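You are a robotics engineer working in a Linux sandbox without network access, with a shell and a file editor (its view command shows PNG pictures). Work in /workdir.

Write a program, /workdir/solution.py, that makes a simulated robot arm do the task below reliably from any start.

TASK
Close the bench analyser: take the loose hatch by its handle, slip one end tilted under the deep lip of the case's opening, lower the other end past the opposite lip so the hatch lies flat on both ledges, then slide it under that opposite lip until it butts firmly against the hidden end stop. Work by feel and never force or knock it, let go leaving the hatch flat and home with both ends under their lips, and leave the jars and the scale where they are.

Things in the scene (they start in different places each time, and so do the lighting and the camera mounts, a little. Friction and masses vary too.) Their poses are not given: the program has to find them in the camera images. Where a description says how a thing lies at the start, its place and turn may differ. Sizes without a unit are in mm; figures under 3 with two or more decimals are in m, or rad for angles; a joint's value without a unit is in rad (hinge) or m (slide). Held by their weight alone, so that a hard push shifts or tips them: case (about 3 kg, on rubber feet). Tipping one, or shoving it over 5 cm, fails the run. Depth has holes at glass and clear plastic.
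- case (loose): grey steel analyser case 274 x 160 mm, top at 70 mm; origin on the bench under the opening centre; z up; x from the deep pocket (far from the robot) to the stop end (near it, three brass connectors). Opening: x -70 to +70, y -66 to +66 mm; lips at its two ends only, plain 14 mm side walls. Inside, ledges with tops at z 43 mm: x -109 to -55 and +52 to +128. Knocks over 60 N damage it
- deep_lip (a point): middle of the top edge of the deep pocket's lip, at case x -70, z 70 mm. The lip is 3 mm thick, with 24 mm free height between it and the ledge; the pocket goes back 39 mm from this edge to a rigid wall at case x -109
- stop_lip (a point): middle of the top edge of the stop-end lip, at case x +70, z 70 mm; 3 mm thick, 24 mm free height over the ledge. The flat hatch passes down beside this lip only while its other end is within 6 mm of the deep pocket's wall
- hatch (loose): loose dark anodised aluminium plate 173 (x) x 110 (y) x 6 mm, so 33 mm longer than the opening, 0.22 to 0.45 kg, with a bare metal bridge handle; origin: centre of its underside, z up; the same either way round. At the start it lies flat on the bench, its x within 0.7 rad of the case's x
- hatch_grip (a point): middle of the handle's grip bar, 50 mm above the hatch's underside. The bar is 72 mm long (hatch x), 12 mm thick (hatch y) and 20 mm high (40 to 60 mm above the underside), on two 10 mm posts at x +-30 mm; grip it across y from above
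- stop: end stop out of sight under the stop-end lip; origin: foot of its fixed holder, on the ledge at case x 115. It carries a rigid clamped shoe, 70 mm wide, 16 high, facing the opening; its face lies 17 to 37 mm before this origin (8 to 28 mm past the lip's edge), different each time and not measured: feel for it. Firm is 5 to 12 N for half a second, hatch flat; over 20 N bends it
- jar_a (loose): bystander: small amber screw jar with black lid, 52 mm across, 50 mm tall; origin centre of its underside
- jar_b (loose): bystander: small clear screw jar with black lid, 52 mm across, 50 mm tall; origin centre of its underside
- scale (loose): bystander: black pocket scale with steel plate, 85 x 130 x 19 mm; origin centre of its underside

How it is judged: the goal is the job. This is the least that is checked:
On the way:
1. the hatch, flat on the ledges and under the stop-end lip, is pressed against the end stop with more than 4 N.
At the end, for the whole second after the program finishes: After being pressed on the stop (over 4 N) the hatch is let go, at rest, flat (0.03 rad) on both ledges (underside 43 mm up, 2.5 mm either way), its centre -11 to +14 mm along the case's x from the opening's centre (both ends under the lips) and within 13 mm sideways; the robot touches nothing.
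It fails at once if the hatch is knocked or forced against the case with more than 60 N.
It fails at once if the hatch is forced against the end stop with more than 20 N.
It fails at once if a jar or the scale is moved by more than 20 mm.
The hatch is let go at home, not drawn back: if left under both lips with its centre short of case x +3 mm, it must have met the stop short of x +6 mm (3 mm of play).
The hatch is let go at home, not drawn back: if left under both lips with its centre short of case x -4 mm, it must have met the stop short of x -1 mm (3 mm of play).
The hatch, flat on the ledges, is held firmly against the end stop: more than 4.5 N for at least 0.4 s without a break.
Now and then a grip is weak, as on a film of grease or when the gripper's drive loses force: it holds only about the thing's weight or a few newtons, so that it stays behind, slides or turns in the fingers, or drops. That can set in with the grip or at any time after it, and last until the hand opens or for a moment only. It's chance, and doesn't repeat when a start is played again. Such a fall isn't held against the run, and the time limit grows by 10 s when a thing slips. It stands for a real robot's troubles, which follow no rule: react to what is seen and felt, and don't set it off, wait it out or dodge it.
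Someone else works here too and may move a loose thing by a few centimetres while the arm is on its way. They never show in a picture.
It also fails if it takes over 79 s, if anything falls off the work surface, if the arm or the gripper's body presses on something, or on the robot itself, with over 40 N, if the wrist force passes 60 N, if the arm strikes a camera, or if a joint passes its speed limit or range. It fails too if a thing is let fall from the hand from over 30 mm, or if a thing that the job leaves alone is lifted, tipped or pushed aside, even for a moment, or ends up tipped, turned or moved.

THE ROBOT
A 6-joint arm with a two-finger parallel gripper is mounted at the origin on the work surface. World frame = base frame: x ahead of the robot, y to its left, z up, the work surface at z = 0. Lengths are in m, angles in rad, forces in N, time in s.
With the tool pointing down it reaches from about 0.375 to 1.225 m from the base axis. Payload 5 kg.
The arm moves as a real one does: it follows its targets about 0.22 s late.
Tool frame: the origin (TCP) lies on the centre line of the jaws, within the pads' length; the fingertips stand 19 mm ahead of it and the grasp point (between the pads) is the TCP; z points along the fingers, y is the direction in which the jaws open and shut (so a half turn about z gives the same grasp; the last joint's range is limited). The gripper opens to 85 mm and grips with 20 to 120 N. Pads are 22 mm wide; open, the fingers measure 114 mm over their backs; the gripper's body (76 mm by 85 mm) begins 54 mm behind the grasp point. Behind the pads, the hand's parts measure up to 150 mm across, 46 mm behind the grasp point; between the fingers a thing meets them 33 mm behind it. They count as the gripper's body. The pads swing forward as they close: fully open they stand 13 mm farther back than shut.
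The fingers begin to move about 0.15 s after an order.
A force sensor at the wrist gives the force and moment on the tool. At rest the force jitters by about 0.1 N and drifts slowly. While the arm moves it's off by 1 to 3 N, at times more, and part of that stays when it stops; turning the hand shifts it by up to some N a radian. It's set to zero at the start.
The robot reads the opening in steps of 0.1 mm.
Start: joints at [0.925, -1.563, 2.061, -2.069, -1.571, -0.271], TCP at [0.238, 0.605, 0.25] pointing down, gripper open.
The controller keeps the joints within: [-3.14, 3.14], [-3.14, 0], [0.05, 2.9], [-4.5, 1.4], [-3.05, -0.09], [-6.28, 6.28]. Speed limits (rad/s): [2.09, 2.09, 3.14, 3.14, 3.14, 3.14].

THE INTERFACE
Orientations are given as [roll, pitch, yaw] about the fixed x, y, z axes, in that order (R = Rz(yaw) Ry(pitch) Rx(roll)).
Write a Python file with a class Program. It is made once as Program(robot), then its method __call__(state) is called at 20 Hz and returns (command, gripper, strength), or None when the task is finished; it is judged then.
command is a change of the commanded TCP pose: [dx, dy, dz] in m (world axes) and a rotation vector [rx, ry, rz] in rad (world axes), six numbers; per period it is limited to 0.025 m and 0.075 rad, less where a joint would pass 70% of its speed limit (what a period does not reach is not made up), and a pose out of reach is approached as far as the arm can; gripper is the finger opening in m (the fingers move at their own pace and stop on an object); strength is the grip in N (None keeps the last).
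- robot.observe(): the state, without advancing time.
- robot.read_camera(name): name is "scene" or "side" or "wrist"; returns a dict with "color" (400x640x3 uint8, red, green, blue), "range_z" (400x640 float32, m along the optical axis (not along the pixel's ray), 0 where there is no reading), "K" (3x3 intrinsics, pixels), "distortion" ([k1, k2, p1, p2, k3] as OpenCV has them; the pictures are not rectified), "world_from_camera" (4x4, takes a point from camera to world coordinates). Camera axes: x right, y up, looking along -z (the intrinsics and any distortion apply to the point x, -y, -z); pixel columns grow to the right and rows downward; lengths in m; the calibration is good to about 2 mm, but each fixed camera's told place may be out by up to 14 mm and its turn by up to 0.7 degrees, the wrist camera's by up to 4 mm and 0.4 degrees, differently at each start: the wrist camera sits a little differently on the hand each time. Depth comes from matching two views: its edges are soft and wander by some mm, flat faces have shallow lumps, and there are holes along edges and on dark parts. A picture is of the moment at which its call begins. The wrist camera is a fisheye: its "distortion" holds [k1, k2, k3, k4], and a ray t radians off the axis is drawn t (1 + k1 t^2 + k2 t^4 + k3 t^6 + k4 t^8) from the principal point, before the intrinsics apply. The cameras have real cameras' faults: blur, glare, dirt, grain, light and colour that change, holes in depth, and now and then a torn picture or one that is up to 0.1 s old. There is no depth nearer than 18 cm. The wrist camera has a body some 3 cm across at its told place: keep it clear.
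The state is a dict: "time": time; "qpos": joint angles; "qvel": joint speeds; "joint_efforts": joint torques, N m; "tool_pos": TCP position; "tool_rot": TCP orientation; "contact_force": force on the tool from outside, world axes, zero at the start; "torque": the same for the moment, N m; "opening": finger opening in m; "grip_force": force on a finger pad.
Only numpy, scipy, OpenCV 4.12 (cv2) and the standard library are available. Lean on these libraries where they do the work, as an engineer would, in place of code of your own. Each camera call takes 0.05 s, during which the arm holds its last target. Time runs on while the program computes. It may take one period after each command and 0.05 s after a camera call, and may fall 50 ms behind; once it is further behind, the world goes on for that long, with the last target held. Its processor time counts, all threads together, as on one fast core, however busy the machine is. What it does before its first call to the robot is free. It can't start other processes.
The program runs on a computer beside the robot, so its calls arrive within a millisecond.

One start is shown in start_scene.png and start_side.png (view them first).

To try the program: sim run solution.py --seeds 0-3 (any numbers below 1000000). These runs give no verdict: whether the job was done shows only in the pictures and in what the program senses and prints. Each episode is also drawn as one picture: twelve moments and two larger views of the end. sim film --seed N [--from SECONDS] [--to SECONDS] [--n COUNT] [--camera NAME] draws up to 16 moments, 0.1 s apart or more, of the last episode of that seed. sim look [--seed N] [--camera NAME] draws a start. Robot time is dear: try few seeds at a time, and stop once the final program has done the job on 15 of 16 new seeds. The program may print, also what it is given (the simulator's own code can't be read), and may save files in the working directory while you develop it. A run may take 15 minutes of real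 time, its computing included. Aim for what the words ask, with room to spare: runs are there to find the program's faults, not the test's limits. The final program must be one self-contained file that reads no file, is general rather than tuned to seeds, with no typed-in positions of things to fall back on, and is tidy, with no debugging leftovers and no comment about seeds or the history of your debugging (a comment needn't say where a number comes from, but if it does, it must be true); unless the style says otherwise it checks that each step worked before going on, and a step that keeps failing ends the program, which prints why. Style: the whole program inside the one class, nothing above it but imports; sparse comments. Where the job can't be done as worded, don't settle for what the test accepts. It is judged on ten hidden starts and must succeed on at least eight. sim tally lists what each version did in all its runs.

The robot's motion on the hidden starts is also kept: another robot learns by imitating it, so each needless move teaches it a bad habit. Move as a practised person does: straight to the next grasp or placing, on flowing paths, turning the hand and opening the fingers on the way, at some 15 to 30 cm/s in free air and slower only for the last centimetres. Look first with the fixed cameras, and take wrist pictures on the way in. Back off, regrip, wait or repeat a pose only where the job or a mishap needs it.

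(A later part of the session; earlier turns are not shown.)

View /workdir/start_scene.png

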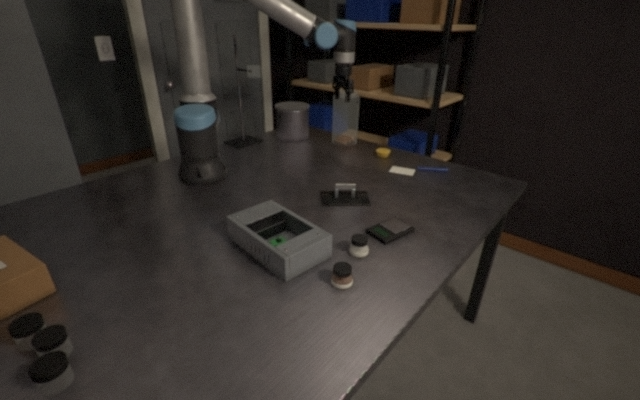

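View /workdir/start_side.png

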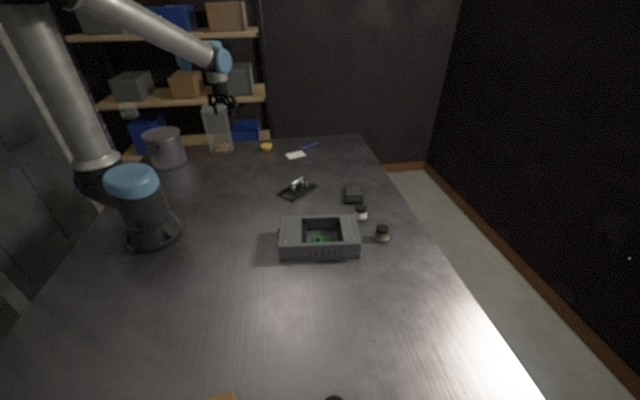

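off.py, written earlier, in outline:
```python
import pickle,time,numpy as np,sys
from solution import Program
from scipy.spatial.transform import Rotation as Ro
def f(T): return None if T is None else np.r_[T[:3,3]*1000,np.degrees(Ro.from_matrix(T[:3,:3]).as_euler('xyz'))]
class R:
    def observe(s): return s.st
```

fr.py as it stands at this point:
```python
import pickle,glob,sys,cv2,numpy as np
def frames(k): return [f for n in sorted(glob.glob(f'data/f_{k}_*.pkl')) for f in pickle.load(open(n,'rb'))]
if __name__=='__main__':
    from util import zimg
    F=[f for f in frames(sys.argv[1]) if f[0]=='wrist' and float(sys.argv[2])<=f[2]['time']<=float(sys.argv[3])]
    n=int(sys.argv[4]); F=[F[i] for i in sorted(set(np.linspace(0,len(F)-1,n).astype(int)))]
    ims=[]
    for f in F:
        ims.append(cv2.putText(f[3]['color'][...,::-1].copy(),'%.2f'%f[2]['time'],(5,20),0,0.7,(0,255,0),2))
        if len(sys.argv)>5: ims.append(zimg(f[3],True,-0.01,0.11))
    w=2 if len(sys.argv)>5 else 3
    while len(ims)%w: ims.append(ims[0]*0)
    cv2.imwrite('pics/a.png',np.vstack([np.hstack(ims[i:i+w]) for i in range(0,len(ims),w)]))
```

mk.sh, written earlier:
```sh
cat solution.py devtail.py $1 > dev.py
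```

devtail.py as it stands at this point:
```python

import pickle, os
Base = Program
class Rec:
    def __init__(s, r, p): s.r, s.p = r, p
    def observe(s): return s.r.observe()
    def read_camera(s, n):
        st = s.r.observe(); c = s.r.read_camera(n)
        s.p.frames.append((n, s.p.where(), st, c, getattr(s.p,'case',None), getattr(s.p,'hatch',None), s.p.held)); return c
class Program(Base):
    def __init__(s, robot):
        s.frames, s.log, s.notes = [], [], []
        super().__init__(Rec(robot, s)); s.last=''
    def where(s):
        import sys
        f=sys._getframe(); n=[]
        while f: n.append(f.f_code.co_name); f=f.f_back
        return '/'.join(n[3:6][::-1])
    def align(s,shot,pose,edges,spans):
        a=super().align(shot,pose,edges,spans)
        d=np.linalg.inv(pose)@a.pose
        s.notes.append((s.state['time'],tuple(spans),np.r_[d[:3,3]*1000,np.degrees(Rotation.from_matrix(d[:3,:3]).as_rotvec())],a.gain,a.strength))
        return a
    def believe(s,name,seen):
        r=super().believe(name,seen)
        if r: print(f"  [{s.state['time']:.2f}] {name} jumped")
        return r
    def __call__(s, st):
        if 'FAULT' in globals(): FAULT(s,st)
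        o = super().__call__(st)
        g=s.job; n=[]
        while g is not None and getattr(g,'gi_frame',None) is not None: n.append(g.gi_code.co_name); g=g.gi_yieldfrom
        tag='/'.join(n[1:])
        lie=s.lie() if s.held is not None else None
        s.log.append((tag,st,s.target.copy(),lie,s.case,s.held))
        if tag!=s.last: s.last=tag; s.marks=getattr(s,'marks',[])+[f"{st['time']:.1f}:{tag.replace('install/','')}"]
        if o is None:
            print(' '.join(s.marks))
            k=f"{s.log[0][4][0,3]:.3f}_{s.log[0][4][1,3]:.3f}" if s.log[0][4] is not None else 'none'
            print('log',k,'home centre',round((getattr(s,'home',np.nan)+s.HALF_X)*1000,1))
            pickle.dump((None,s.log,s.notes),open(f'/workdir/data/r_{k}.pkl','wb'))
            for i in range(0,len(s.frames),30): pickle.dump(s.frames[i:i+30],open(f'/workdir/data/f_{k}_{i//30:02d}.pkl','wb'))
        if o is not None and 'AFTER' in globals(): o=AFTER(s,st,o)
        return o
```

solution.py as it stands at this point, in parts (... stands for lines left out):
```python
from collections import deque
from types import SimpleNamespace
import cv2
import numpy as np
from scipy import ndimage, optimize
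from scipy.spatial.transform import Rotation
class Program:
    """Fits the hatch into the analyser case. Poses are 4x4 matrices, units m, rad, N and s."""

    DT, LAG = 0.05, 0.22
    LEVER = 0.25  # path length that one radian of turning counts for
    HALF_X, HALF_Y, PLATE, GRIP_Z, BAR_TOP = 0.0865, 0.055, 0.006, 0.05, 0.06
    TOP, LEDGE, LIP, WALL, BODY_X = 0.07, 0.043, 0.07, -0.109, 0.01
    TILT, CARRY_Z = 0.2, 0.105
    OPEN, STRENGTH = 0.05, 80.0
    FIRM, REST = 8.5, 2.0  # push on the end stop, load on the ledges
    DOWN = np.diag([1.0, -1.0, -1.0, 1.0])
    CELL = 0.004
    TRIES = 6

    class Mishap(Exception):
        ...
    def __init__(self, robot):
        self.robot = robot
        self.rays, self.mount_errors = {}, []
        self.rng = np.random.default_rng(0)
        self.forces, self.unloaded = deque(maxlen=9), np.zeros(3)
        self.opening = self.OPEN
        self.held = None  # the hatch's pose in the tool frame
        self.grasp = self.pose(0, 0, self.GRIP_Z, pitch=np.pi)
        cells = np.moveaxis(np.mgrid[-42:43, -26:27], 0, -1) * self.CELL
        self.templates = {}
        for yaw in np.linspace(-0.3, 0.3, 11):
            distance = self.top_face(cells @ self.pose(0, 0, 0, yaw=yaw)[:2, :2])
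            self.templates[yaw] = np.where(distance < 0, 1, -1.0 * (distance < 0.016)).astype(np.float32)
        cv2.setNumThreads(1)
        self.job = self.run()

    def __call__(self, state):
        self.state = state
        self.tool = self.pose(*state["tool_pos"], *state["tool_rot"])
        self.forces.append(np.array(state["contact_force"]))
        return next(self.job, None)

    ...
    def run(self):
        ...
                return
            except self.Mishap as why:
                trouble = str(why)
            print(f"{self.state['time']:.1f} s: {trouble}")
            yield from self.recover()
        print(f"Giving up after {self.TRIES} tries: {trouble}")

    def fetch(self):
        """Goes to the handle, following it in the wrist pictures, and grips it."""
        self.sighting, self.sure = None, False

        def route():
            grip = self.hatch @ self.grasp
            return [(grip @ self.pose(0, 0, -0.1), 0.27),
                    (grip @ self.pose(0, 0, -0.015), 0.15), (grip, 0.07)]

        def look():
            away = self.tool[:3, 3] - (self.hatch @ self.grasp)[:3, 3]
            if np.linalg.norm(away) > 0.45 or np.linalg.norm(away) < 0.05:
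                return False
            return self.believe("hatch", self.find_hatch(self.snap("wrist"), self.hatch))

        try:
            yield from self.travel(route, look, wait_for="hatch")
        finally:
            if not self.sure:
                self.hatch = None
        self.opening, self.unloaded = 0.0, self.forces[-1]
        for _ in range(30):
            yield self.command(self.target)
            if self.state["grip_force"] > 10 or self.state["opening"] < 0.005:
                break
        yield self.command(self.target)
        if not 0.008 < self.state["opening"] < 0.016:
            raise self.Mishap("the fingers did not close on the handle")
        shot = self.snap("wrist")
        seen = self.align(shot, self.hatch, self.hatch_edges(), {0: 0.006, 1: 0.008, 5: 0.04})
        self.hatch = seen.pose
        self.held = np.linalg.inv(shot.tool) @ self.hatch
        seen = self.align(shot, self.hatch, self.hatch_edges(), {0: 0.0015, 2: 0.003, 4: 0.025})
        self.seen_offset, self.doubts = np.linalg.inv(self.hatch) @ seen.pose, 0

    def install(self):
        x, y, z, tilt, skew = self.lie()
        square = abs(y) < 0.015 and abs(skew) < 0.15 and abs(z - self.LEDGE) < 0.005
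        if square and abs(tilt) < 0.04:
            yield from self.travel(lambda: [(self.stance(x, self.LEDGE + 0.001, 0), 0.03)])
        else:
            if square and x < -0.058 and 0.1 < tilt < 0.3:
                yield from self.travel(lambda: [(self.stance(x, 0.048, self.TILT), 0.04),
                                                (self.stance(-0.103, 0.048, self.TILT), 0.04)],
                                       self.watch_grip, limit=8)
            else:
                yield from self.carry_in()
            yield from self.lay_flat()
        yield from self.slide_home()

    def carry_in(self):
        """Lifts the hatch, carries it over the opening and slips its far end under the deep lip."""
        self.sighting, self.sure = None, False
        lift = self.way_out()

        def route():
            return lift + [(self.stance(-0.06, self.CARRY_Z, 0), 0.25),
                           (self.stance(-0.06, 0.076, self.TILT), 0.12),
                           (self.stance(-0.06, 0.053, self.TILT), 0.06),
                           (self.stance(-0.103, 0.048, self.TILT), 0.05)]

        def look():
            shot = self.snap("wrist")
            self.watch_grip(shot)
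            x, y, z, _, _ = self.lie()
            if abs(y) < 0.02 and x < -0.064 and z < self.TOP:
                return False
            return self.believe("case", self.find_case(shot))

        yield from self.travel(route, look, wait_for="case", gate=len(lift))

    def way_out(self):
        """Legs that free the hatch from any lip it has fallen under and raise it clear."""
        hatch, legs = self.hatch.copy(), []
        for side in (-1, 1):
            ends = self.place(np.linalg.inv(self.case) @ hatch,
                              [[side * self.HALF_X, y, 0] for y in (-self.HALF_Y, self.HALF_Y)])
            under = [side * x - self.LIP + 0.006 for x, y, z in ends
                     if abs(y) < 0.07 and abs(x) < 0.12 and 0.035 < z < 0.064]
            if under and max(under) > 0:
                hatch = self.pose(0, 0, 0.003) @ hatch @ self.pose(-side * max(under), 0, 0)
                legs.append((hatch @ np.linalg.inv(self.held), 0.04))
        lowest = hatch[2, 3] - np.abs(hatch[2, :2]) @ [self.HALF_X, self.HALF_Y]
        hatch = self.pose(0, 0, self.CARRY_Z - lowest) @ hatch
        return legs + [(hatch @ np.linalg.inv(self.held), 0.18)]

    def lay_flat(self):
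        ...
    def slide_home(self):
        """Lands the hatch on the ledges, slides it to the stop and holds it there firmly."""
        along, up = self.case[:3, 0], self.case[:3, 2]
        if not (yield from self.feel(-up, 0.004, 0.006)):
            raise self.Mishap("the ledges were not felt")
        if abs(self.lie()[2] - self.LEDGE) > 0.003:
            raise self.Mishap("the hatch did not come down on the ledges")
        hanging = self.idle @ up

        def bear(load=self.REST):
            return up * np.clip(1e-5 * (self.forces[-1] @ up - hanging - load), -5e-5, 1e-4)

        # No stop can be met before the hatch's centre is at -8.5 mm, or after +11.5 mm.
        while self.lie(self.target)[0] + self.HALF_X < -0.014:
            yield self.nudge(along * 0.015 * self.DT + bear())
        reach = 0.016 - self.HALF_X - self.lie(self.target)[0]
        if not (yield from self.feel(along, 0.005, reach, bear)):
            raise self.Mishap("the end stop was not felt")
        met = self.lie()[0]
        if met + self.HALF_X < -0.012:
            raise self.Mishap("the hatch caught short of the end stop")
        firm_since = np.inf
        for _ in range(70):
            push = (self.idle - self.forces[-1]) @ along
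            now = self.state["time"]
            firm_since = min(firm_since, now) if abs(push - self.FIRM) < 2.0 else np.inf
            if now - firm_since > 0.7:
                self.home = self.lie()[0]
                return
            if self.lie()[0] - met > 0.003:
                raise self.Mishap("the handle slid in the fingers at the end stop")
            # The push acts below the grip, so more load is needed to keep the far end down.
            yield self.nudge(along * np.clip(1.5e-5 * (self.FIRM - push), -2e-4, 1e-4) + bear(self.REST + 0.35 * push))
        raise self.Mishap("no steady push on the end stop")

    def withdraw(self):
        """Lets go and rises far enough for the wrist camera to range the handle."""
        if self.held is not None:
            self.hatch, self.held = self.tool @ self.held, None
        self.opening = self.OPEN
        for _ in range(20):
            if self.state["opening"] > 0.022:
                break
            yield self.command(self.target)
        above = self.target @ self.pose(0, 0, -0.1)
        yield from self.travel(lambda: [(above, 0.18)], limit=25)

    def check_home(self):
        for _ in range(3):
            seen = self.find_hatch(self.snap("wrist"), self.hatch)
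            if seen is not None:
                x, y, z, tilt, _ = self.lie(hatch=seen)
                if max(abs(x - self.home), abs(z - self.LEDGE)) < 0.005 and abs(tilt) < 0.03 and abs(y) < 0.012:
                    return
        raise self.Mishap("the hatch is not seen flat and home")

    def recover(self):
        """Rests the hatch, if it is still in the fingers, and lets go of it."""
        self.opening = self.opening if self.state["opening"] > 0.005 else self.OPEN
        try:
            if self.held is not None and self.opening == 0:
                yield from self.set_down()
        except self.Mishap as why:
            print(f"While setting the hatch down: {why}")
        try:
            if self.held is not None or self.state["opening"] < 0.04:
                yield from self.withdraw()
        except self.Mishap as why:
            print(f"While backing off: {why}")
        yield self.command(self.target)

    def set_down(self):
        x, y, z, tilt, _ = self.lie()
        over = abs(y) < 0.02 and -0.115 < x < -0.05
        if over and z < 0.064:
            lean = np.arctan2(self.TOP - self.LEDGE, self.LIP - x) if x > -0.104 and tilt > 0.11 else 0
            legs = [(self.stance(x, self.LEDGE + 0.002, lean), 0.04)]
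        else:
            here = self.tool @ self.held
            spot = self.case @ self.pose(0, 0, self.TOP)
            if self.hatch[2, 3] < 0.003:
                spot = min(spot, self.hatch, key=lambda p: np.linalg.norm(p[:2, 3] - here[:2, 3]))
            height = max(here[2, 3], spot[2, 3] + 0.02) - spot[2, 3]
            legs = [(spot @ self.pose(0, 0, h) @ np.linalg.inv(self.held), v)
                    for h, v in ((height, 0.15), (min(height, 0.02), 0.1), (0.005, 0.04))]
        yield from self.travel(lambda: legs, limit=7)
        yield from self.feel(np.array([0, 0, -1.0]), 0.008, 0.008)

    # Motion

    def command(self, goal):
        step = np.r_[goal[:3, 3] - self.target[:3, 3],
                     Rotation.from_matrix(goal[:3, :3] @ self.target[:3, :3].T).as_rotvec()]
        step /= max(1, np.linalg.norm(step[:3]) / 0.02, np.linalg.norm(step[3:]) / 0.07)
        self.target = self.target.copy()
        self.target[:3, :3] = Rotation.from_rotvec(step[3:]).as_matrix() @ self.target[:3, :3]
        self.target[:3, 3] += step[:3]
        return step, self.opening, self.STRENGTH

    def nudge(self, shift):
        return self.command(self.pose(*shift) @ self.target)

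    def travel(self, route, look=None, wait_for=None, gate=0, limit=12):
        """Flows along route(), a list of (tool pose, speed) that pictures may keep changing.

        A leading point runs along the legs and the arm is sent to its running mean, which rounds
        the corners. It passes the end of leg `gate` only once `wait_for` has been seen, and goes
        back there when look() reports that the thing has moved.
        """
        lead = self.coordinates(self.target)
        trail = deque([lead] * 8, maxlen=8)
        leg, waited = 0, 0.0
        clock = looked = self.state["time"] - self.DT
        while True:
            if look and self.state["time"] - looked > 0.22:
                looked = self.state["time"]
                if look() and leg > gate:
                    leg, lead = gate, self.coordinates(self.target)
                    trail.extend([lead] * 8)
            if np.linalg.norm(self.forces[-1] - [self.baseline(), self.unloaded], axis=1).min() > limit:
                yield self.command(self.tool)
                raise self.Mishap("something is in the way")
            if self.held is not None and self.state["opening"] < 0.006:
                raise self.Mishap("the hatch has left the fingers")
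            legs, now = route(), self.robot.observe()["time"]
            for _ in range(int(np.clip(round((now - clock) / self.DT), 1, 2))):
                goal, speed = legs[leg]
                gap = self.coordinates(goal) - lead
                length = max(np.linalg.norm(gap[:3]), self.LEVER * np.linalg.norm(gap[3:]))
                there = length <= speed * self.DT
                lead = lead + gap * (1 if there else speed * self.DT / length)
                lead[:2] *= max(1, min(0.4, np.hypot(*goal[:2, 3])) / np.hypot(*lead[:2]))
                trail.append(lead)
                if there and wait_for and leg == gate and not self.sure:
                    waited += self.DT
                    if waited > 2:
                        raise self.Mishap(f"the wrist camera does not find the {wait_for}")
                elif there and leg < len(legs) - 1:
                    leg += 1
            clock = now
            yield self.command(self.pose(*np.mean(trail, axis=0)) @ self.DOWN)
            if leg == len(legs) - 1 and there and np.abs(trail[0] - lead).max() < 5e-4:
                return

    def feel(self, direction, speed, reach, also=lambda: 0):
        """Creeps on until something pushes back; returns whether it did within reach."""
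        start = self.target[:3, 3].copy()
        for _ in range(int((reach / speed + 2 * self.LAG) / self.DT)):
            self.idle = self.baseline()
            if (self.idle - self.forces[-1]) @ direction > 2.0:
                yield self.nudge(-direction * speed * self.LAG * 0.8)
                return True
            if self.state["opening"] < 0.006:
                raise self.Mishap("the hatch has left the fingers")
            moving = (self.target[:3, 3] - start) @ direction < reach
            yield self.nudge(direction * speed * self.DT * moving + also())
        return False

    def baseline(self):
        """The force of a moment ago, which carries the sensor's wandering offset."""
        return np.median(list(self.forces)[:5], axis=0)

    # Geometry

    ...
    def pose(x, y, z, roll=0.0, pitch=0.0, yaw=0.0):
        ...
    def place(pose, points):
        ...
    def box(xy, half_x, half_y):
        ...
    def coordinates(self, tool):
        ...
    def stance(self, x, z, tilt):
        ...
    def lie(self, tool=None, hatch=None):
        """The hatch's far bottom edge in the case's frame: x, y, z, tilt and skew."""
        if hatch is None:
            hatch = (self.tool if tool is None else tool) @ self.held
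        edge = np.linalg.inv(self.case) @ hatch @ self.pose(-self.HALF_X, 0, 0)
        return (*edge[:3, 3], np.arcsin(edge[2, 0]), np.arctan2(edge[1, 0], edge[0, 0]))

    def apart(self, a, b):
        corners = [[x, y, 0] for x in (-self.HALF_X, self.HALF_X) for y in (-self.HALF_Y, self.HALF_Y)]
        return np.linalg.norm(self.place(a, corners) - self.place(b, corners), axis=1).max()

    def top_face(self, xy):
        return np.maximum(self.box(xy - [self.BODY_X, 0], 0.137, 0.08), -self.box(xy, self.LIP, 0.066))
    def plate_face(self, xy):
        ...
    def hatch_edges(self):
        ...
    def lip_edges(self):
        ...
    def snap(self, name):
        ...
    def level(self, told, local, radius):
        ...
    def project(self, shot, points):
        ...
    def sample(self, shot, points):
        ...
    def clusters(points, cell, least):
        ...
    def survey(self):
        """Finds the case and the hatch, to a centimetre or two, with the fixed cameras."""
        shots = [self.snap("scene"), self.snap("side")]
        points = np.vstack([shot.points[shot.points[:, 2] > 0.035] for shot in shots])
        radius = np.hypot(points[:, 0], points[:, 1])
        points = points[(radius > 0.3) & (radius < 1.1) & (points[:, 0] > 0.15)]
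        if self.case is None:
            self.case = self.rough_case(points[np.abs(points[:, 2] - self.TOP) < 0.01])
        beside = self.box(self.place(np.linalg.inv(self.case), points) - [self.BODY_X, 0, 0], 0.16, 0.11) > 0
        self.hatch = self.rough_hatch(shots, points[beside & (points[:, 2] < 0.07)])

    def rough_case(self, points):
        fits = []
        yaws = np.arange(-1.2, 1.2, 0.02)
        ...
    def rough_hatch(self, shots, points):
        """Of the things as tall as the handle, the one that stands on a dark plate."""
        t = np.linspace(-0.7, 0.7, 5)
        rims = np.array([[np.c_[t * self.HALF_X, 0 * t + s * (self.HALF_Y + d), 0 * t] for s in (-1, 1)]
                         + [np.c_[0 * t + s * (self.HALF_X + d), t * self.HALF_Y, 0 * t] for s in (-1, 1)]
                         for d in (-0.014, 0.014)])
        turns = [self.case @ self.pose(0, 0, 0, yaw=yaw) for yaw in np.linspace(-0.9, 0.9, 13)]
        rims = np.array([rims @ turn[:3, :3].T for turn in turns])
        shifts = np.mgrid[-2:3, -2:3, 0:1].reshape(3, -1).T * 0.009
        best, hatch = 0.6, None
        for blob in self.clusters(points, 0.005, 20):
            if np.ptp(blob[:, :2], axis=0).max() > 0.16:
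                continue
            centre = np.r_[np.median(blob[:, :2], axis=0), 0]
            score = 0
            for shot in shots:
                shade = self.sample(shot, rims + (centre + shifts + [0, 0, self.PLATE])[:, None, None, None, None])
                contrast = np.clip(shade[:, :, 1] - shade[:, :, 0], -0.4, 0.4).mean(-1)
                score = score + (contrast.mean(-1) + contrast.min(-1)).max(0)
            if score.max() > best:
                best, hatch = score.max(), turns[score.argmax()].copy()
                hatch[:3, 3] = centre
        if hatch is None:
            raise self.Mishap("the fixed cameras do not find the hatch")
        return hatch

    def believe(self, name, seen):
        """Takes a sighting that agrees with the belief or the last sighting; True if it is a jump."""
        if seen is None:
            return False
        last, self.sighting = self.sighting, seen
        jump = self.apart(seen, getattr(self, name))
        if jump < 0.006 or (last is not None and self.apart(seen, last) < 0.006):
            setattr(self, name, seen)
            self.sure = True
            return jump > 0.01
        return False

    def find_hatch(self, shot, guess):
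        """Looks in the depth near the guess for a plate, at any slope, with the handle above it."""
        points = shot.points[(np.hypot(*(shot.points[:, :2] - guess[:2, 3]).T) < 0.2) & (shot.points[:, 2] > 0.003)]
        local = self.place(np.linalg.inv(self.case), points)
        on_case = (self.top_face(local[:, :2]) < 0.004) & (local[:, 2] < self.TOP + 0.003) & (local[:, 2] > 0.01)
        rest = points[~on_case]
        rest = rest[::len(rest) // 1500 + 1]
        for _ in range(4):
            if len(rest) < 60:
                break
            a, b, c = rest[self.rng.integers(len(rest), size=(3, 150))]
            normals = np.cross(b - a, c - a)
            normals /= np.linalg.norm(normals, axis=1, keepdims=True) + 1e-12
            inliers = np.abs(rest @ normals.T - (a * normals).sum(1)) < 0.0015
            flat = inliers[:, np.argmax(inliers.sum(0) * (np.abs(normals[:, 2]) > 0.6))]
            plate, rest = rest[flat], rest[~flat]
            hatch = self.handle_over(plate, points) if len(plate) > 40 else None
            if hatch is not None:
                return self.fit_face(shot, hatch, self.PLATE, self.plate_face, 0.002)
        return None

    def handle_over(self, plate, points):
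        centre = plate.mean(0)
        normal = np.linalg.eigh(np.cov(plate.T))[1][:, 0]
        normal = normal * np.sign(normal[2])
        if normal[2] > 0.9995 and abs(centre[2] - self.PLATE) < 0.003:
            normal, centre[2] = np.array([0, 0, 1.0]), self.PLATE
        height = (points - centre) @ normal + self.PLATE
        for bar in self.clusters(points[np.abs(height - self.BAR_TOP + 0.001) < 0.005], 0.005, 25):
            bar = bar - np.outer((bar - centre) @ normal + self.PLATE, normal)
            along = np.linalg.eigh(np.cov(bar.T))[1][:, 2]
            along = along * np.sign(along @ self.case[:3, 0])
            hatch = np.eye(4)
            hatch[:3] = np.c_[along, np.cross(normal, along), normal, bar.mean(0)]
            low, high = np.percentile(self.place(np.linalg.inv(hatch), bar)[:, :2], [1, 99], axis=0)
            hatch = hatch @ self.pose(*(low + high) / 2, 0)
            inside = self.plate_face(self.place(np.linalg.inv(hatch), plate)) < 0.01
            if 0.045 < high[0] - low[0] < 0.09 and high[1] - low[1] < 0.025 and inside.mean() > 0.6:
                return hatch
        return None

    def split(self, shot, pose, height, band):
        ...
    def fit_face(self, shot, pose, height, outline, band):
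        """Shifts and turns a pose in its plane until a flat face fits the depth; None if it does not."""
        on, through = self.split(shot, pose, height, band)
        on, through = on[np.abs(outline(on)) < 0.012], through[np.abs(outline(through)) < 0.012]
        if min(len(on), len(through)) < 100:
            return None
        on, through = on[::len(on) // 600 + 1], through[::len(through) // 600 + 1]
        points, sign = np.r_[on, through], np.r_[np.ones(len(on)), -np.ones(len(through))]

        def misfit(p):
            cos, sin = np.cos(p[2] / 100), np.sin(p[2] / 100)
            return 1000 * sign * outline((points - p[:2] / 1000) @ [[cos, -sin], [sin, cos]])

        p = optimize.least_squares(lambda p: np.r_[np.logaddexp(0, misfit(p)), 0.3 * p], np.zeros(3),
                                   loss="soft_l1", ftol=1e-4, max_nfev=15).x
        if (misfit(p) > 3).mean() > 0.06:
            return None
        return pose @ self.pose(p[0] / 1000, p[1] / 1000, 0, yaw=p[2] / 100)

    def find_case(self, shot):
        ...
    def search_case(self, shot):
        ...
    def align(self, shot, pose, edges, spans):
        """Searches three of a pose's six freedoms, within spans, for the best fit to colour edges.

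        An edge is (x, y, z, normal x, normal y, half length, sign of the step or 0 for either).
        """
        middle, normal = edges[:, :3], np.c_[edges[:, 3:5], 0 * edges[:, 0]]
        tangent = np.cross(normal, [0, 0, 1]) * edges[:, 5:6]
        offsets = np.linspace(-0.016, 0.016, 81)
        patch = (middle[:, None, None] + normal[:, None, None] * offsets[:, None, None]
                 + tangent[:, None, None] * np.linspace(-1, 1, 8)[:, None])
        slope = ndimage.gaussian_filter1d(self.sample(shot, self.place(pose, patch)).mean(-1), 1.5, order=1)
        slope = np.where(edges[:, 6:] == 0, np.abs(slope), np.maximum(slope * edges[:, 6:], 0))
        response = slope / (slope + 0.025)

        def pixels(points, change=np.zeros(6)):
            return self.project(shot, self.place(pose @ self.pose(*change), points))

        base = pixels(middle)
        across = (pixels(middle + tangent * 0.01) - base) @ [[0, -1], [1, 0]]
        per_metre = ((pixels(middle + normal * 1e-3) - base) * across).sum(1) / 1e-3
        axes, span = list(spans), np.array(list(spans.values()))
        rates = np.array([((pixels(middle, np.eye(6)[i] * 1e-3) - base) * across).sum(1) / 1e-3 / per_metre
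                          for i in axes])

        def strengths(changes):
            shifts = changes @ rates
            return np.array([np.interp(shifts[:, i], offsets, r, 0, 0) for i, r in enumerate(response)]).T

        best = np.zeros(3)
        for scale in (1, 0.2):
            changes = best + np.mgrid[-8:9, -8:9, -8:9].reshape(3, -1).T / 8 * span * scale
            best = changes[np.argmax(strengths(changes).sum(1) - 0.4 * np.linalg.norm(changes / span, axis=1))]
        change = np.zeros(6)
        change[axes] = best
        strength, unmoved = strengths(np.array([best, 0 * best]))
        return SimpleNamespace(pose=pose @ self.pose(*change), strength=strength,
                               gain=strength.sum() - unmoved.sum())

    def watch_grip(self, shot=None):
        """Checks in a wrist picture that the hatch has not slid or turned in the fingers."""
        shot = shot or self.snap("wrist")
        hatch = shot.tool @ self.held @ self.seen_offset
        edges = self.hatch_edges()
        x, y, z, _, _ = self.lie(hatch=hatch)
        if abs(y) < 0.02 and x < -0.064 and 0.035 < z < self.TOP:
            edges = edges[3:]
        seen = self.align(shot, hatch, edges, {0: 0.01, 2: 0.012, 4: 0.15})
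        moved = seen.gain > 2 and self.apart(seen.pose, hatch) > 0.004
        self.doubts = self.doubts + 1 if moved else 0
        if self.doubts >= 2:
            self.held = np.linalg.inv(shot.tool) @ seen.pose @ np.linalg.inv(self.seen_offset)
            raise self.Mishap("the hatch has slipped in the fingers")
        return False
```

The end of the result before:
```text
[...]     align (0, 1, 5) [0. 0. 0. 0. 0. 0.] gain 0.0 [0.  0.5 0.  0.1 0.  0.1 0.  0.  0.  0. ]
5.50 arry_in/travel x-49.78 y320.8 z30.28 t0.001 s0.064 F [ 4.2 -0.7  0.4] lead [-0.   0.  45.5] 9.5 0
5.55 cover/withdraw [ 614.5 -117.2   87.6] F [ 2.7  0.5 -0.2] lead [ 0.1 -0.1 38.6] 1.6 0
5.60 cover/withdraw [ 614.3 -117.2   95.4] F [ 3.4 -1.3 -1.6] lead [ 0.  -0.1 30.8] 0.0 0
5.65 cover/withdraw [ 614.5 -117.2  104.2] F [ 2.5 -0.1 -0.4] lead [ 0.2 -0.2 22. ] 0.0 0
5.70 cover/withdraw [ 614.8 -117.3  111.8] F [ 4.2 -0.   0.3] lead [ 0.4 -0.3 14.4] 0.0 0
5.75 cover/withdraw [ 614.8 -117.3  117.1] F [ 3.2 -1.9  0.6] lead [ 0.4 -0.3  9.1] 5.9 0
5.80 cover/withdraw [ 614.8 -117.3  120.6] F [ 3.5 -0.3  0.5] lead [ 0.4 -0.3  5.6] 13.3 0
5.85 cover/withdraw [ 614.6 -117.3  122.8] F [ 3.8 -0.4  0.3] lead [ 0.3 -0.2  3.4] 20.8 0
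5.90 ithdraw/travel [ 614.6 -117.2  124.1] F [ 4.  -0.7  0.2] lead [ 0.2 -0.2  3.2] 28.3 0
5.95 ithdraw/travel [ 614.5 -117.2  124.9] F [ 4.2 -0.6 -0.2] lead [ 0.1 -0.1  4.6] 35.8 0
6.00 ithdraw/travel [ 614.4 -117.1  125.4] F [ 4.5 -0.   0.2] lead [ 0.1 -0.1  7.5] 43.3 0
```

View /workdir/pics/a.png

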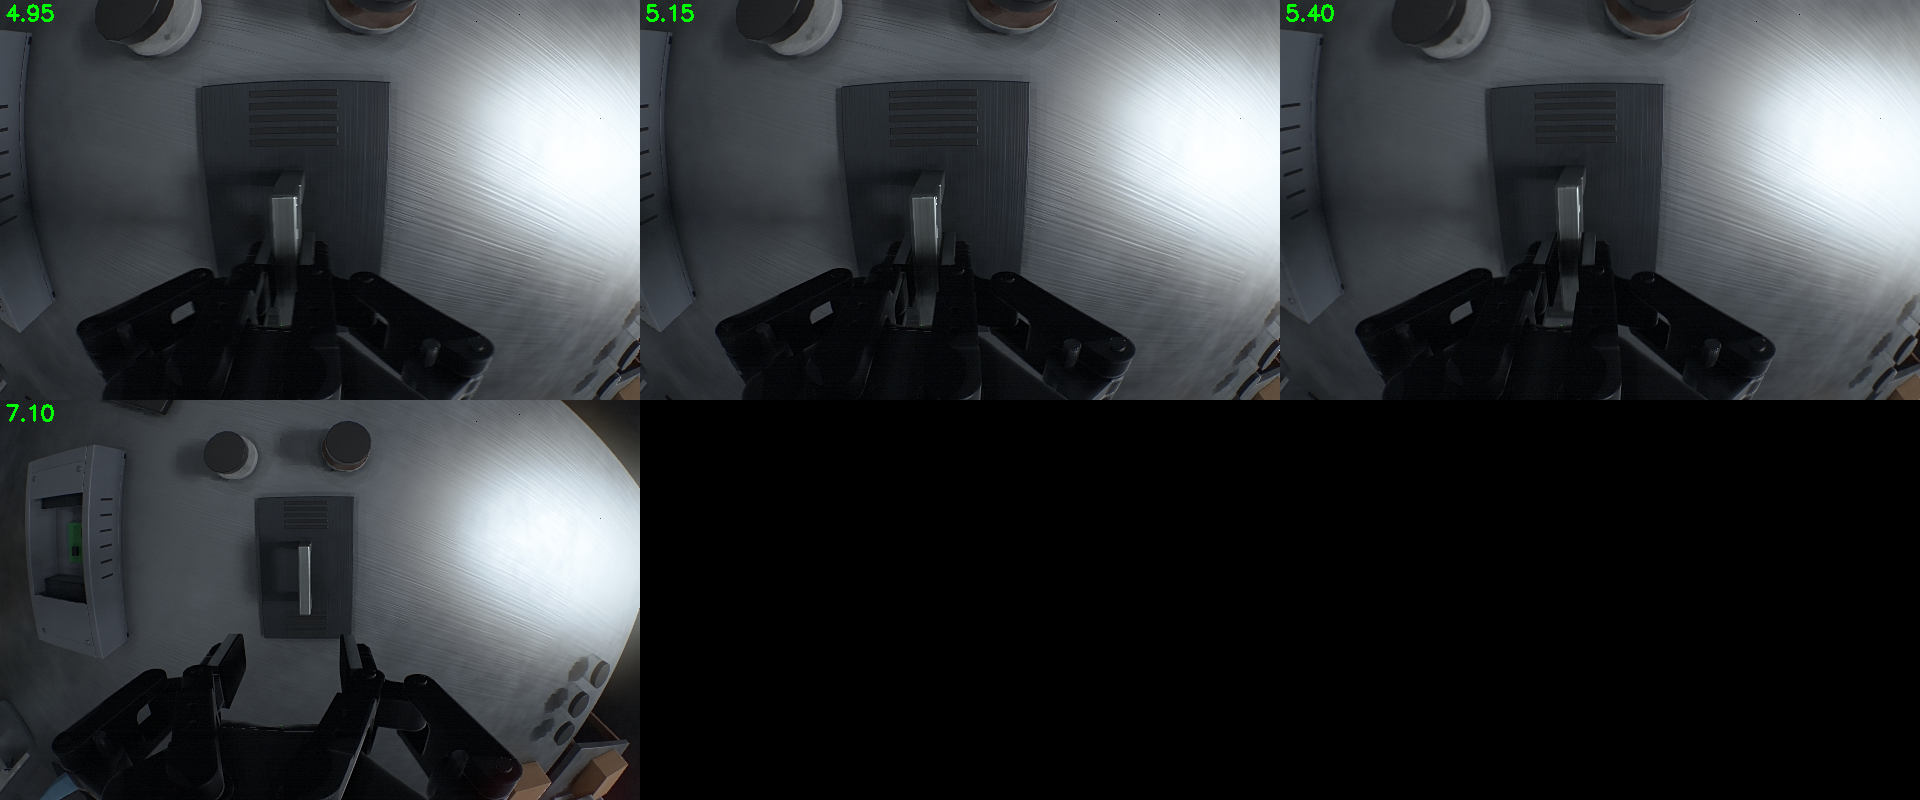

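```bash
cd /workdir; cat > off2.py <<'E'
import sys,pickle,numpy as np
from off import *
from fr import frames
def replay(k):
    F=frames(k);_,log,_=pickle.load(open(f'data/r_{k}.pkl','rb'))
    r=R();p=Program(r);st=F[0][2];p.mount=np.linalg.inv(p.pose(*st['tool_pos'],*st['tool_rot']))@F[0][3]['world_from_camera'];p.sure=True
    for n,w,st,c,case,hatch,held in F[3:]:
        if n!='wrist':continue
        r.st=st;r.c={'wrist':c};p.case=case;p.held=held;p.hatch=hatch
        yield p,p.snap('wrist'),w,st,log
if __name__=='__main__':
  for k in sys.argv[1:]:
    print(k)
    for p,s,w,st,log in replay(k):
        if p.held is None:
            ff=p.fit_face
            def spy(shot,pose,h,o,b):
                on,th=p.split(shot,pose,h,b);on=on[abs(o(on))<.012];th=th[abs(o(th))<.012]
                print('      pre',f(pose),len(on),len(th),(o(on)>.003).mean().round(2),(o(th)<-.003).mean().round(2));return ff(shot,pose,h,o,b)
            if 'check' in w:p.fit_face=spy
            h=p.find_hatch(s,p.hatch);p.fit_face=ff
            print('%.2f'%st['time'],w[-12:],st['tool_pos']*1e3,f(h), f(np.linalg.inv(p.case)@h) if h is not None and 'check' in w else '')
E
python3 off2.py 0.565_0.210 0.537_-0.291 0.523_0.277;  python3 fr.py 0.565_0.210 23 30 1 d
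```

View /workdir/pics/a.png

```text
0.565_0.210
2.30 /travel/look [451.4 199.2 194.6] [ 611.9 -117.4    0.     0.     0.  -161.2] 
2.55 /travel/look [480.4 143.6 187. ] [ 612.6 -116.5    0.     0.     0.  -162. ] 
2.80 /travel/look [511.1  84.8 179. ] [ 613.2 -116.5    0.     0.     0.  -162. ] 
3.05 /travel/look [541.8  25.3 170.7] [ 613.6 -116.9    0.     0.     0.  -162. ] 
3.30 /travel/look [572.1 -34.3 162.2] [ 613.5 -117.3    0.     0.     0.  -161.4] 
3.55 /travel/look [599.9 -88.7 150.7] [ 614.1 -117.3    0.     0.     0.  -162. ] 
3.80 /travel/look [ 612.1 -113.3  125.7] [ 614.1 -117.     0.     0.     0.  -161.9] 
4.95 __/run/fetch [ 614.4 -117.2   50.3] None 
7.10 /travel/look [ 614.5 -117.1  223.6] [ 613.2 -114.5    0.     0.     0.  -161.6] 
7.35 /travel/look [ 614.1 -116.2  208.2] [ 613.  -114.1    0.     0.     0.  -162. ] 
7.60 /travel/look [ 613.6 -115.2  187.3] [ 613.2 -114.4    0.     0.     0.  -161.6] 
7.85 /travel/look [ 613.6 -114.7  159.5] [ 613.1 -114.2    0.     0.     0.  -161.7] 
8.10 /travel/look [ 613.5 -114.4  120.3] [ 613.  -114.6    0.     0.     0.  -162.1] 
9.20 __/run/fetch [ 613.3 -114.7   50.3] None 
      pre [ 554.3  222.2   43.3   -0.     0.2 -168.6] 884 374 0.07 0.0
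23.80 n/check_home [550.  218.5 182.2] [ 554.2  222.6   43.3   -0.     0.2 -167.8] [ 2.4 -0.7 43.3 -0.   0.2 -0.4]
0.537_-0.291
0.26 /travel/look [238.  604.9 250.4] [464.7 309.7   0.    0.    0.  159.7] 
0.51 /travel/look [244.9 596.6 247.4] [464.6 310.9   0.    0.    0.  160. ] 
0.76 /travel/look [271.1 564.7 235.9] [464.9 310.8   0.    0.    0.  160. ] 
1.01 /travel/look [309.1 516.7 219. ] [464.2 312.2   0.    0.    0.  160. ] 
1.26 /travel/look [347.6 466.5 202. ] [465.1 312.8   0.    0.    0.  159.8] 
1.51 /travel/look [386.  416.1 185. ] [464.3 313.4   0.    0.    0.  160.1] 
1.76 /travel/look [424.4 366.4 167.9] [481.4 305.2   0.    0.    0.  159.8] 
2.01 /travel/look [454.7 327.1 145. ] [482.  306.7   0.    0.    0.  159.9] 
2.26 /travel/look [464.6 314.1 123.2] [481.9 306.9   0.    0.    0.  160.2] 
2.51 /travel/look [474.6 309.7 129.9] [482.  306.9   0.    0.    0.  159.7] 
2.76 /travel/look [481.6 307.2 116.9] [481.7 306.9   0.    0.    0.  159.8] 
3.86 __/run/fetch [482.  307.   50.3] None 
      pre [ 525.4 -290.3   43.4   -0.     0.1  166.8] 977 641 0.07 0.0
19.66 n/check_home [ 522.7 -290.   182.2] [ 525.8 -288.8   43.4   -0.     0.1  166.2] [ 6.2 -2.2 43.4 -0.   0.1 -1.6]
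0.523_0.277
1.76 /travel/look [311.9 289.1 206.7] None 
2.01 /travel/look [331.8 232.  198.1] None 
2.26 /travel/look [359.  175.3 189. ] None 
2.51 /travel/look [382.  115.  180.3] None 
2.76 /travel/look [395.8  50.6 171.6] None 
3.01 /travel/look [401.2 -15.7 162.9] None 
3.26 /travel/look [402.9 -78.6 154.9] None 
3.51 /travel/look [ 403.  -110.1  150.8] [ 396.1 -100.7    0.     0.     0.  -133. ] 
3.76 /travel/look [ 402.9 -115.3  150.1] [ 396.5 -100.5    0.     0.     0.  -133.1] 
4.01 /travel/look [ 402.3 -114.5  150. ] [ 396.2 -100.7    0.     0.     0.  -132.9] 
4.26 /travel/look [ 399.4 -107.1  143.7] [ 395.9 -100.6    0.     0.     0.  -133.1] 
4.51 /travel/look [ 397.2 -101.7  118.4] [ 396.4 -100.6    0.     0.     0.  -132.6] 
5.61 __/run/fetch [ 396.7 -100.8   50.2] None 
      pre [ 519.5  271.5   43.6   -0.1   -0.  -179. ] 906 496 0.07 0.0
20.41 n/check_home [514.1 271.6 182.1] [ 519.5  272.8   43.6   -0.1   -0.  -178. ] [ 1.9 -2.  43.6 -0.1 -0.   0.3]
```

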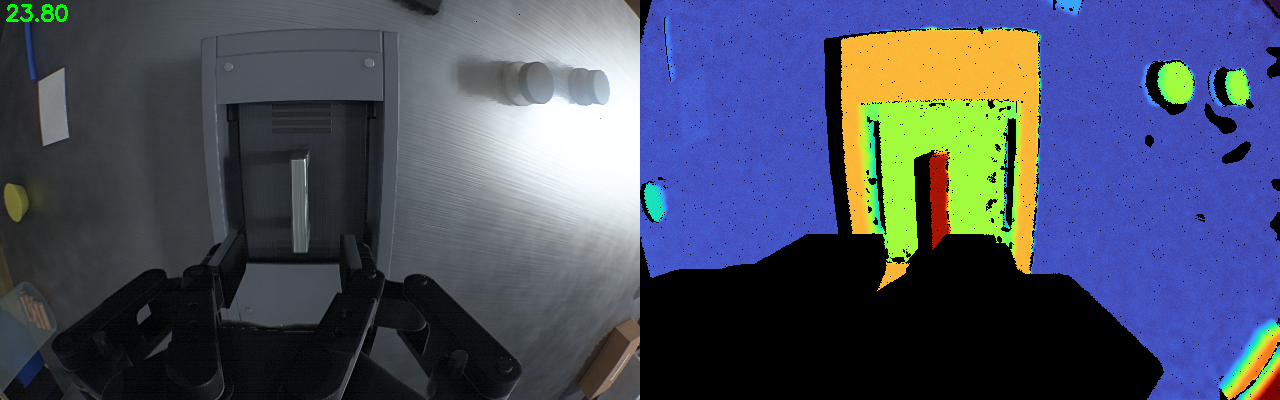

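```bash
cd /workdir; python3 - <<'E'
s=open('solution.py').read()
def rep(a,b):
    global s
    assert s.count(a)==1,(a,s.count(a)); s=s.replace(a,b)
def between(a,b,new):
    global s
    i=s.index(a); j=s.index(b,i); s=s[:i]+new+s[j:]
rep("OPEN, STRENGTH = 0.05, 80.0","OPEN, STRENGTH = 0.055, 80.0")
rep("        self.opening = self.OPEN\n        self.held = None  #","        self.squeezes = deque(maxlen=3)\n        self.opening = self.OPEN\n        self.held = None  #")
rep('''        return next(self.job''','''        self.squeezes.append(state["grip_force"])
        return next(self.job''')
between("    def fetch(self)","        self.opening, self.unloaded",'''    def fetch(self):
        """Goes to the handle, following it in the wrist pictures, and grips it."""
        self.forget()

        def route():
            grip = self.hatch @ self.grasp
            return [(grip @ self.pose(0, 0, -0.1), 0.27),
                    (grip @ self.pose(0, 0, -0.015), 0.15), (grip, 0.07)]

        def look():
            away = np.linalg.norm(self.tool[:3, 3] - (self.hatch @ self.grasp)[:3, 3])
            return 0.05 < away < 0.45 and self.believe("hatch", self.find_hatch(self.snap("wrist"), self.hatch))

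        try:
            yield from self.travel(route, look, wait_for="hatch")
        except self.Mishap:
            if not self.sure:
                self.hatch = None
            raise
''')
rep('''            yield from self.travel(lambda: [(self.stance(x, self.LEDGE + 0.001, 0), 0.03)])
''','''            x = max(x - 0.002, self.WALL + 0.003)
            yield from self.travel(lambda: [(self.stance(x, self.LEDGE + 0.002, 0), 0.03)])
''')
rep('''        self.sighting, self.sure = None, False
        lift =''','''        self.forget()
        lift =''')
rep('''            x, y, z, _, _ = self.lie()
            if abs(y) < 0.02 and x < -0.064 and z < self.TOP:
                return False
            return self.believe("case", self.find_case(shot))
''','''            return not self.pocketed() and self.believe("case", self.find_case(shot))
''')
rep('''        lowest = hatch[2, 3] - np.abs(hatch[2, :2]) @ [self.HALF_X, self.HALF_Y]
        hatch = self.pose(0, 0, self.CARRY_Z - lowest) @ hatch
''','''        hatch = self.pose(0, 0, self.CARRY_Z - self.lowest(hatch)) @ hatch
''')
rep("self.feel(-up, 0.004, 0.006)","self.feel(-up, 0.003, 0.006)")
rep("self.feel(along, 0.005, reach, bear)","self.feel(along, 0.007, reach, bear)")
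rep('''            if self.lie()[0] - met > 0.003:''','''            self.check_squeeze()
            if self.lie()[0] - met > 0.003:''')
between("    def withdraw(self)","    def check_home",'''    def let_go(self):
        if self.held is not None:
            self.hatch, self.held = self.tool @ self.held, None
            if self.hatch[2, 3] > self.TOP:
                self.hatch = self.case @ self.pose(*self.place(np.linalg.inv(self.case), self.hatch[:3, 3])[:2], self.TOP)
        self.opening = self.OPEN
        for _ in range(20):
            yield self.command(self.target)
            if self.state["opening"] > 0.022:
                return
        raise self.Mishap("the fingers do not open")

    def withdraw(self):
        """Lets go and rises far enough for the wrist camera to range the handle."""
        yield from self.let_go()
        above = self.target @ self.pose(0, 0, -0.1)
        yield from self.travel(lambda: [(above, 0.18)])

''')
between("    def recover(self)","    # Motion",'''    def recover(self):
        """Stops, rests the hatch if it is still in the fingers, and opens them."""
        for _ in range(3):
            yield self.command(self.tool)
        try:
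            if self.held is not None and self.state["opening"] > 0.006:
                yield from self.set_down()
            yield from self.let_go()
        except self.Mishap as why:
            print(f"While letting go: {why}")

    def set_down(self):
        """Rests the hatch where it is in the pocket, else on the case or where it came from."""
        def look():
            shot = self.snap("wrist")
            slipped = self.slipped(shot)
            self.held = self.held if slipped is None else slipped

        look()
        here = self.tool @ self.held
        x, _, z, tilt, _ = self.lie()
        if self.pocketed():
            lean = np.arctan2(self.TOP - self.LEDGE, self.LIP - x) if x > -0.104 and tilt > 0.11 else 0
            stops = [(self.stance(x, min(z, self.LEDGE + 0.004), lean) @ self.held, 0.03)]
        else:
            spots = [self.case @ self.pose(0, 0, self.TOP)] + [self.hatch] * int(self.hatch[2, 3] < 0.003)
            spot = min(spots, key=lambda p: np.linalg.norm(p[:2, 3] - here[:2, 3]))
            height, stops = self.lowest(here) - spot[2, 3], []
            if np.linalg.norm(spot[:2, 3] - here[:2, 3]) > 0.01:
                rise = max(0, self.TOP + 0.02 - self.lowest(here))
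                height += rise
                stops = [(self.pose(0, 0, rise) @ here, 0.15), (spot @ self.pose(0, 0, height), 0.15)]
            if height > 0.012:
                stops.append((spot @ self.pose(0, 0, 0.012), 0.08))
        try:
            if stops:
                yield from self.travel(lambda: [(p @ np.linalg.inv(self.held), v) for p, v in stops],
                                       look, weak_ok=True)
        except self.Mishap as why:
            print(f"While setting the hatch down: {why}")
        try:
            yield from self.feel(np.array([0, 0, -1.0]), 0.01, self.lowest(self.tool @ self.held) + 0.01, weak_ok=True)
        except self.Mishap:
            pass  # It has fallen out of the fingers, so there is nothing left to rest.

''')
rep("gate=0, limit=12):","gate=0, limit=12, weak_ok=False):")
rep('''            if look and self.state["time"] - looked > 0.22:''','''            if look and self.state["time"] - looked > (0.12 if waited and leg == gate else 0.22):''')
rep('''                yield self.command(self.tool)
                raise self.Mishap("something is in the way")
            if self.held is not None and self.state["opening"] < 0.006:
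                raise self.Mishap("the hatch has left the fingers")
''','''                yield self.command(self.tool)
                raise self.Mishap("something is in the way")
            self.check_squeeze(weak_ok)
''')
rep("if waited > 2:","if waited > 2.5:")
rep("also=lambda: 0):","also=lambda: 0, weak_ok=False):")
rep('''            if (self.idle - self.forces[-1]) @ direction > 2.0:
''','''            before, push = (self.idle - list(self.forces)[-2:]) @ direction
            if push > 3.0 or min(before, push) > 1.5:
''')
rep('''            if self.state["opening"] < 0.006:
                raise self.Mishap("the hatch has left the fingers")
            moving''','''            self.check_squeeze(weak_ok)
            moving''')
rep('''    def baseline(self):''','''    def check_squeeze(self, weak_ok=False):
        if self.held is not None and self.state["opening"] < 0.006:
            raise self.Mishap("the hatch has left the fingers")
        if self.held is not None and not weak_ok and max(self.squeezes) < 0.25 * self.STRENGTH:
            raise self.Mishap("the grip has gone weak")

    def baseline(self):''')
rep('''    def apart(self''','''    def pocketed(self):
        """Whether the held hatch's far end is down in the opening, at or under the deep lip."""
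        x, y, z, _, _ = self.lie()
        return abs(y) < 0.02 and -0.12 < x < -0.063 and 0.03 < z < 0.064

    def lowest(self, hatch):
        return hatch[2, 3] - np.abs(hatch[2, :2]) @ [self.HALF_X, self.HALF_Y]

    def apart(self''')
between("    def believe(self","    def find_hatch",'''    def forget(self):
        self.sighting, self.sure, self.misses = None, False, 0

    def believe(self, name, seen):
        """Updates a thing's pose; a jump counts, and returns True, once a second picture agrees."""
        if seen is not None:
            last, self.sighting = self.sighting, seen
            jump = self.apart(seen, getattr(self, name))
            if last is None or min(jump, self.apart(seen, last)) < 0.006:
                setattr(self, name, seen)
                self.sure, self.misses = True, 0
                return jump > 0.01
        self.misses += 1
        self.sure = self.sure and seen is None and self.misses < 2
        return False

''')
rep('''                return self.fit_face(shot, hatch, self.PLATE, self.plate_face, 0.002)
''','''                fitted = self.fit_face(shot, hatch, self.PLATE, self.plate_face, 0.002)
                return hatch if fitted is None else fitted
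''')
rep('''        if normal[2] > 0.9995 and abs(centre[2] - self.PLATE) < 0.003:
            normal, centre[2] = np.array([0, 0, 1.0]), self.PLATE
''','''        for support in (0, self.LEDGE, self.TOP):
            if normal[2] > 0.9997 and abs(centre[2] - self.PLATE - support) < 0.002:
                normal, centre[2] = np.array([0, 0, 1.0]), support + self.PLATE
''')
rep('''            hatch = hatch @ self.pose(*(low + high) / 2, 0)
''','''            # The fingers may hide the bar's near end, so it is measured from the far one.
            hatch = hatch @ self.pose(low[0] + max(high[0] - low[0], 0.07) / 2, (low[1] + high[1]) / 2, 0)
''')
rep("(misfit(p) > 3).mean() > 0.06","(misfit(p) > 3).mean() > 0.08")
between("        def strengths(changes)","        change = np.zeros(6)",'''        def strengths(changes, slack=1):
            shifts, curves = changes @ rates, ndimage.maximum_filter1d(response, slack)
            return np.array([np.interp(shifts[:, i], offsets, c, 0, 0) for i, c in enumerate(curves)]).T

        best = np.zeros(3)
        for scale in (1, 0.2):
            changes = best + np.mgrid[-8:9, -8:9, -8:9].reshape(3, -1).T / 8 * span * scale
            slack = 1 + 2 * int(span[0] * scale / 0.007)
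            scores = strengths(changes, slack).sum(1) - 0.4 * np.linalg.norm(changes / span, axis=1)
            best = changes[scores.argmax()]
''')
s=s[:s.index("    def watch_grip")]+'''    def slipped(self, shot):
        """The hatch's new pose in the tool frame if the picture shows it has moved, else None."""
        hatch = shot.tool @ self.held @ self.seen_offset
        edges = self.hatch_edges()[3 * self.pocketed():]
        seen = self.align(shot, hatch, edges, {0: 0.018, 2: 0.026, 4: 0.24})
        if seen.gain < 2 or self.apart(seen.pose, hatch) < 0.004:
            return None
        seen = self.align(shot, seen.pose, edges, {0: 0.004, 2: 0.005, 4: 0.05})
        if seen.strength.mean() < 0.55:
            return None
        return np.linalg.inv(shot.tool) @ seen.pose @ np.linalg.inv(self.seen_offset)

    def watch_grip(self, shot=None):
        slipped = self.slipped(shot or self.snap("wrist"))
        self.doubts = 0 if slipped is None else self.doubts + 1
        if self.doubts >= 2:
            self.held = slipped
            raise self.Mishap("the hatch has slipped in the fingers")
'''
rep('''        self.hatch = self.rough_hatch(shots, points[beside & (points[:, 2] < 0.07)])
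''','''        self.hatch = self.rough_hatch(shots, points[beside & (points[:, 2] < 0.07)])
        if self.hatch is None:
            print("The fixed cameras see no hatch on the bench; looking on the case.")
            self.hatch = self.case @ self.pose(0, 0, self.TOP)
''')
rep('''        if hatch is None:
            raise self.Mishap("the fixed cameras do not find the hatch")
''','')
open('solution.py','w').write(s)
E
python3 off2.py 0.565_0.210 0.537_-0.291 0.523_0.277 | grep -B1 check; sh mk.sh; sim run dev.py --seeds 4-7
```

```text
      pre [ 551.   221.5   43.     0.     0.  -168.6] 911 366 0.08 0.0
23.80 n/check_home [550.  218.5 182.2] [ 550.9  221.7   43.     0.     0.  -167.3] [ 5.7 -0.5 43.   0.   0.   0.1]
--
      pre [ 524.3 -290.    43.     0.     0.   166.8] 979 625 0.07 0.0
19.66 n/check_home [ 522.7 -290.   182.2] [ 524.7 -288.2   43.     0.     0.   167.1] [ 7.4 -2.5 43.   0.   0.  -0.7]
--
      pre [ 516.3  271.4   43.     0.     0.  -178.9] 901 486 0.07 0.0
20.41 n/check_home [514.1 271.6 182.1] [ 516.3  272.2   43.     0.     0.  -177.5] [ 5.1 -1.5 43.   0.   0.   0.8]
seed 4: ran (22.37 s, 0.07 s of it while the program computed)
  peaks (forces smoothed over 0.04 s; joint_speed as a share of its limit): {'wrist_N': 14.99, 'joint_speed': 0.27}
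  printed:
      [1.02] hatch jumped
    9.2 s: something is in the way
    The hatch is home.
    0.0:fetch/travel 3.3:fetch 3.8:carry_in/travel 7.9:lay_flat/feel 9.1:lay_flat/travel 9.2:recover 9.4:recover/set_down/travel 11.4:recover/set_down/feel 12.0:recover/let_go 12.3:fetch/travel 14.2:fetch 14.7:travel 15.3:slide_home/feel 16.1:slide_home 16.5:slide_home/feel 18.3:slide_home 19.8:withdraw/let_go 20.1:withdraw/travel 21.0:
    log 0.537_-0.163 home centre -2.7
seed 5: ran (20.42 s, 0.22 s of it while the program computed)
  peaks (forces smoothed over 0.04 s; joint_speed as a share of its limit): {'wrist_N': 9.66, 'joint_speed': 0.35}
  printed:
    The hatch is home.
    0.0:fetch/travel 4.1:fetch 4.6:carry_in/travel 8.8:lay_flat/feel 10.1:lay_flat/travel 11.4:slide_home/feel 12.1:slide_home 12.5:slide_home/feel 16.3:slide_home 17.7:withdraw/let_go 18.0:withdraw/travel 18.9:
    log 0.434_0.259 home centre 11.3
seed 6: ran (18.92 s, 0.07 s of it while the program computed)
  peaks (forces smoothed over 0.04 s; joint_speed as a share of its limit): {'wrist_N': 10.38, 'joint_speed': 0.34}
  printed:
      [0.52] hatch jumped
    The hatch is home.
    0.0:fetch/travel 3.4:fetch 3.9:carry_in/travel 8.7:lay_flat/feel 9.9:lay_flat/travel 11.2:slide_home/feel 11.9:slide_home 12.3:slide_home/feel 15.1:slide_home 16.4:withdraw/let_go 16.6:withdraw/travel 17.6:
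    log 0.575_-0.210 home centre 3.8
seed 7: ran (18.06 s, 0.06 s of it while the program computed)
  peaks (forces smoothed over 0.04 s; joint_speed as a share of its limit): {'wrist_N': 8.83, 'joint_speed': 0.51}
  printed:
      [1.76] hatch jumped
    The hatch is home.
    0.0:fetch/travel 4.6:fetch 5.2:carry_in/travel 9.3:lay_flat/feel 10.4:lay_flat/travel 11.7:slide_home/feel 12.5:slide_home 12.9:slide_home/feel 14.1:slide_home 15.5:withdraw/let_go 15.8:withdraw/travel 16.7:
    log 0.493_0.225 home centre -7.5
seed 4 drawn, picture: /workdir/pics/film_17_4.png
seed 5 drawn, picture: /workdir/pics/film_17_5.png
seed 6 drawn, picture: /workdir/pics/film_17_6.png
seed 7 drawn, picture: /workdir/pics/film_17_7.png
4 run
```

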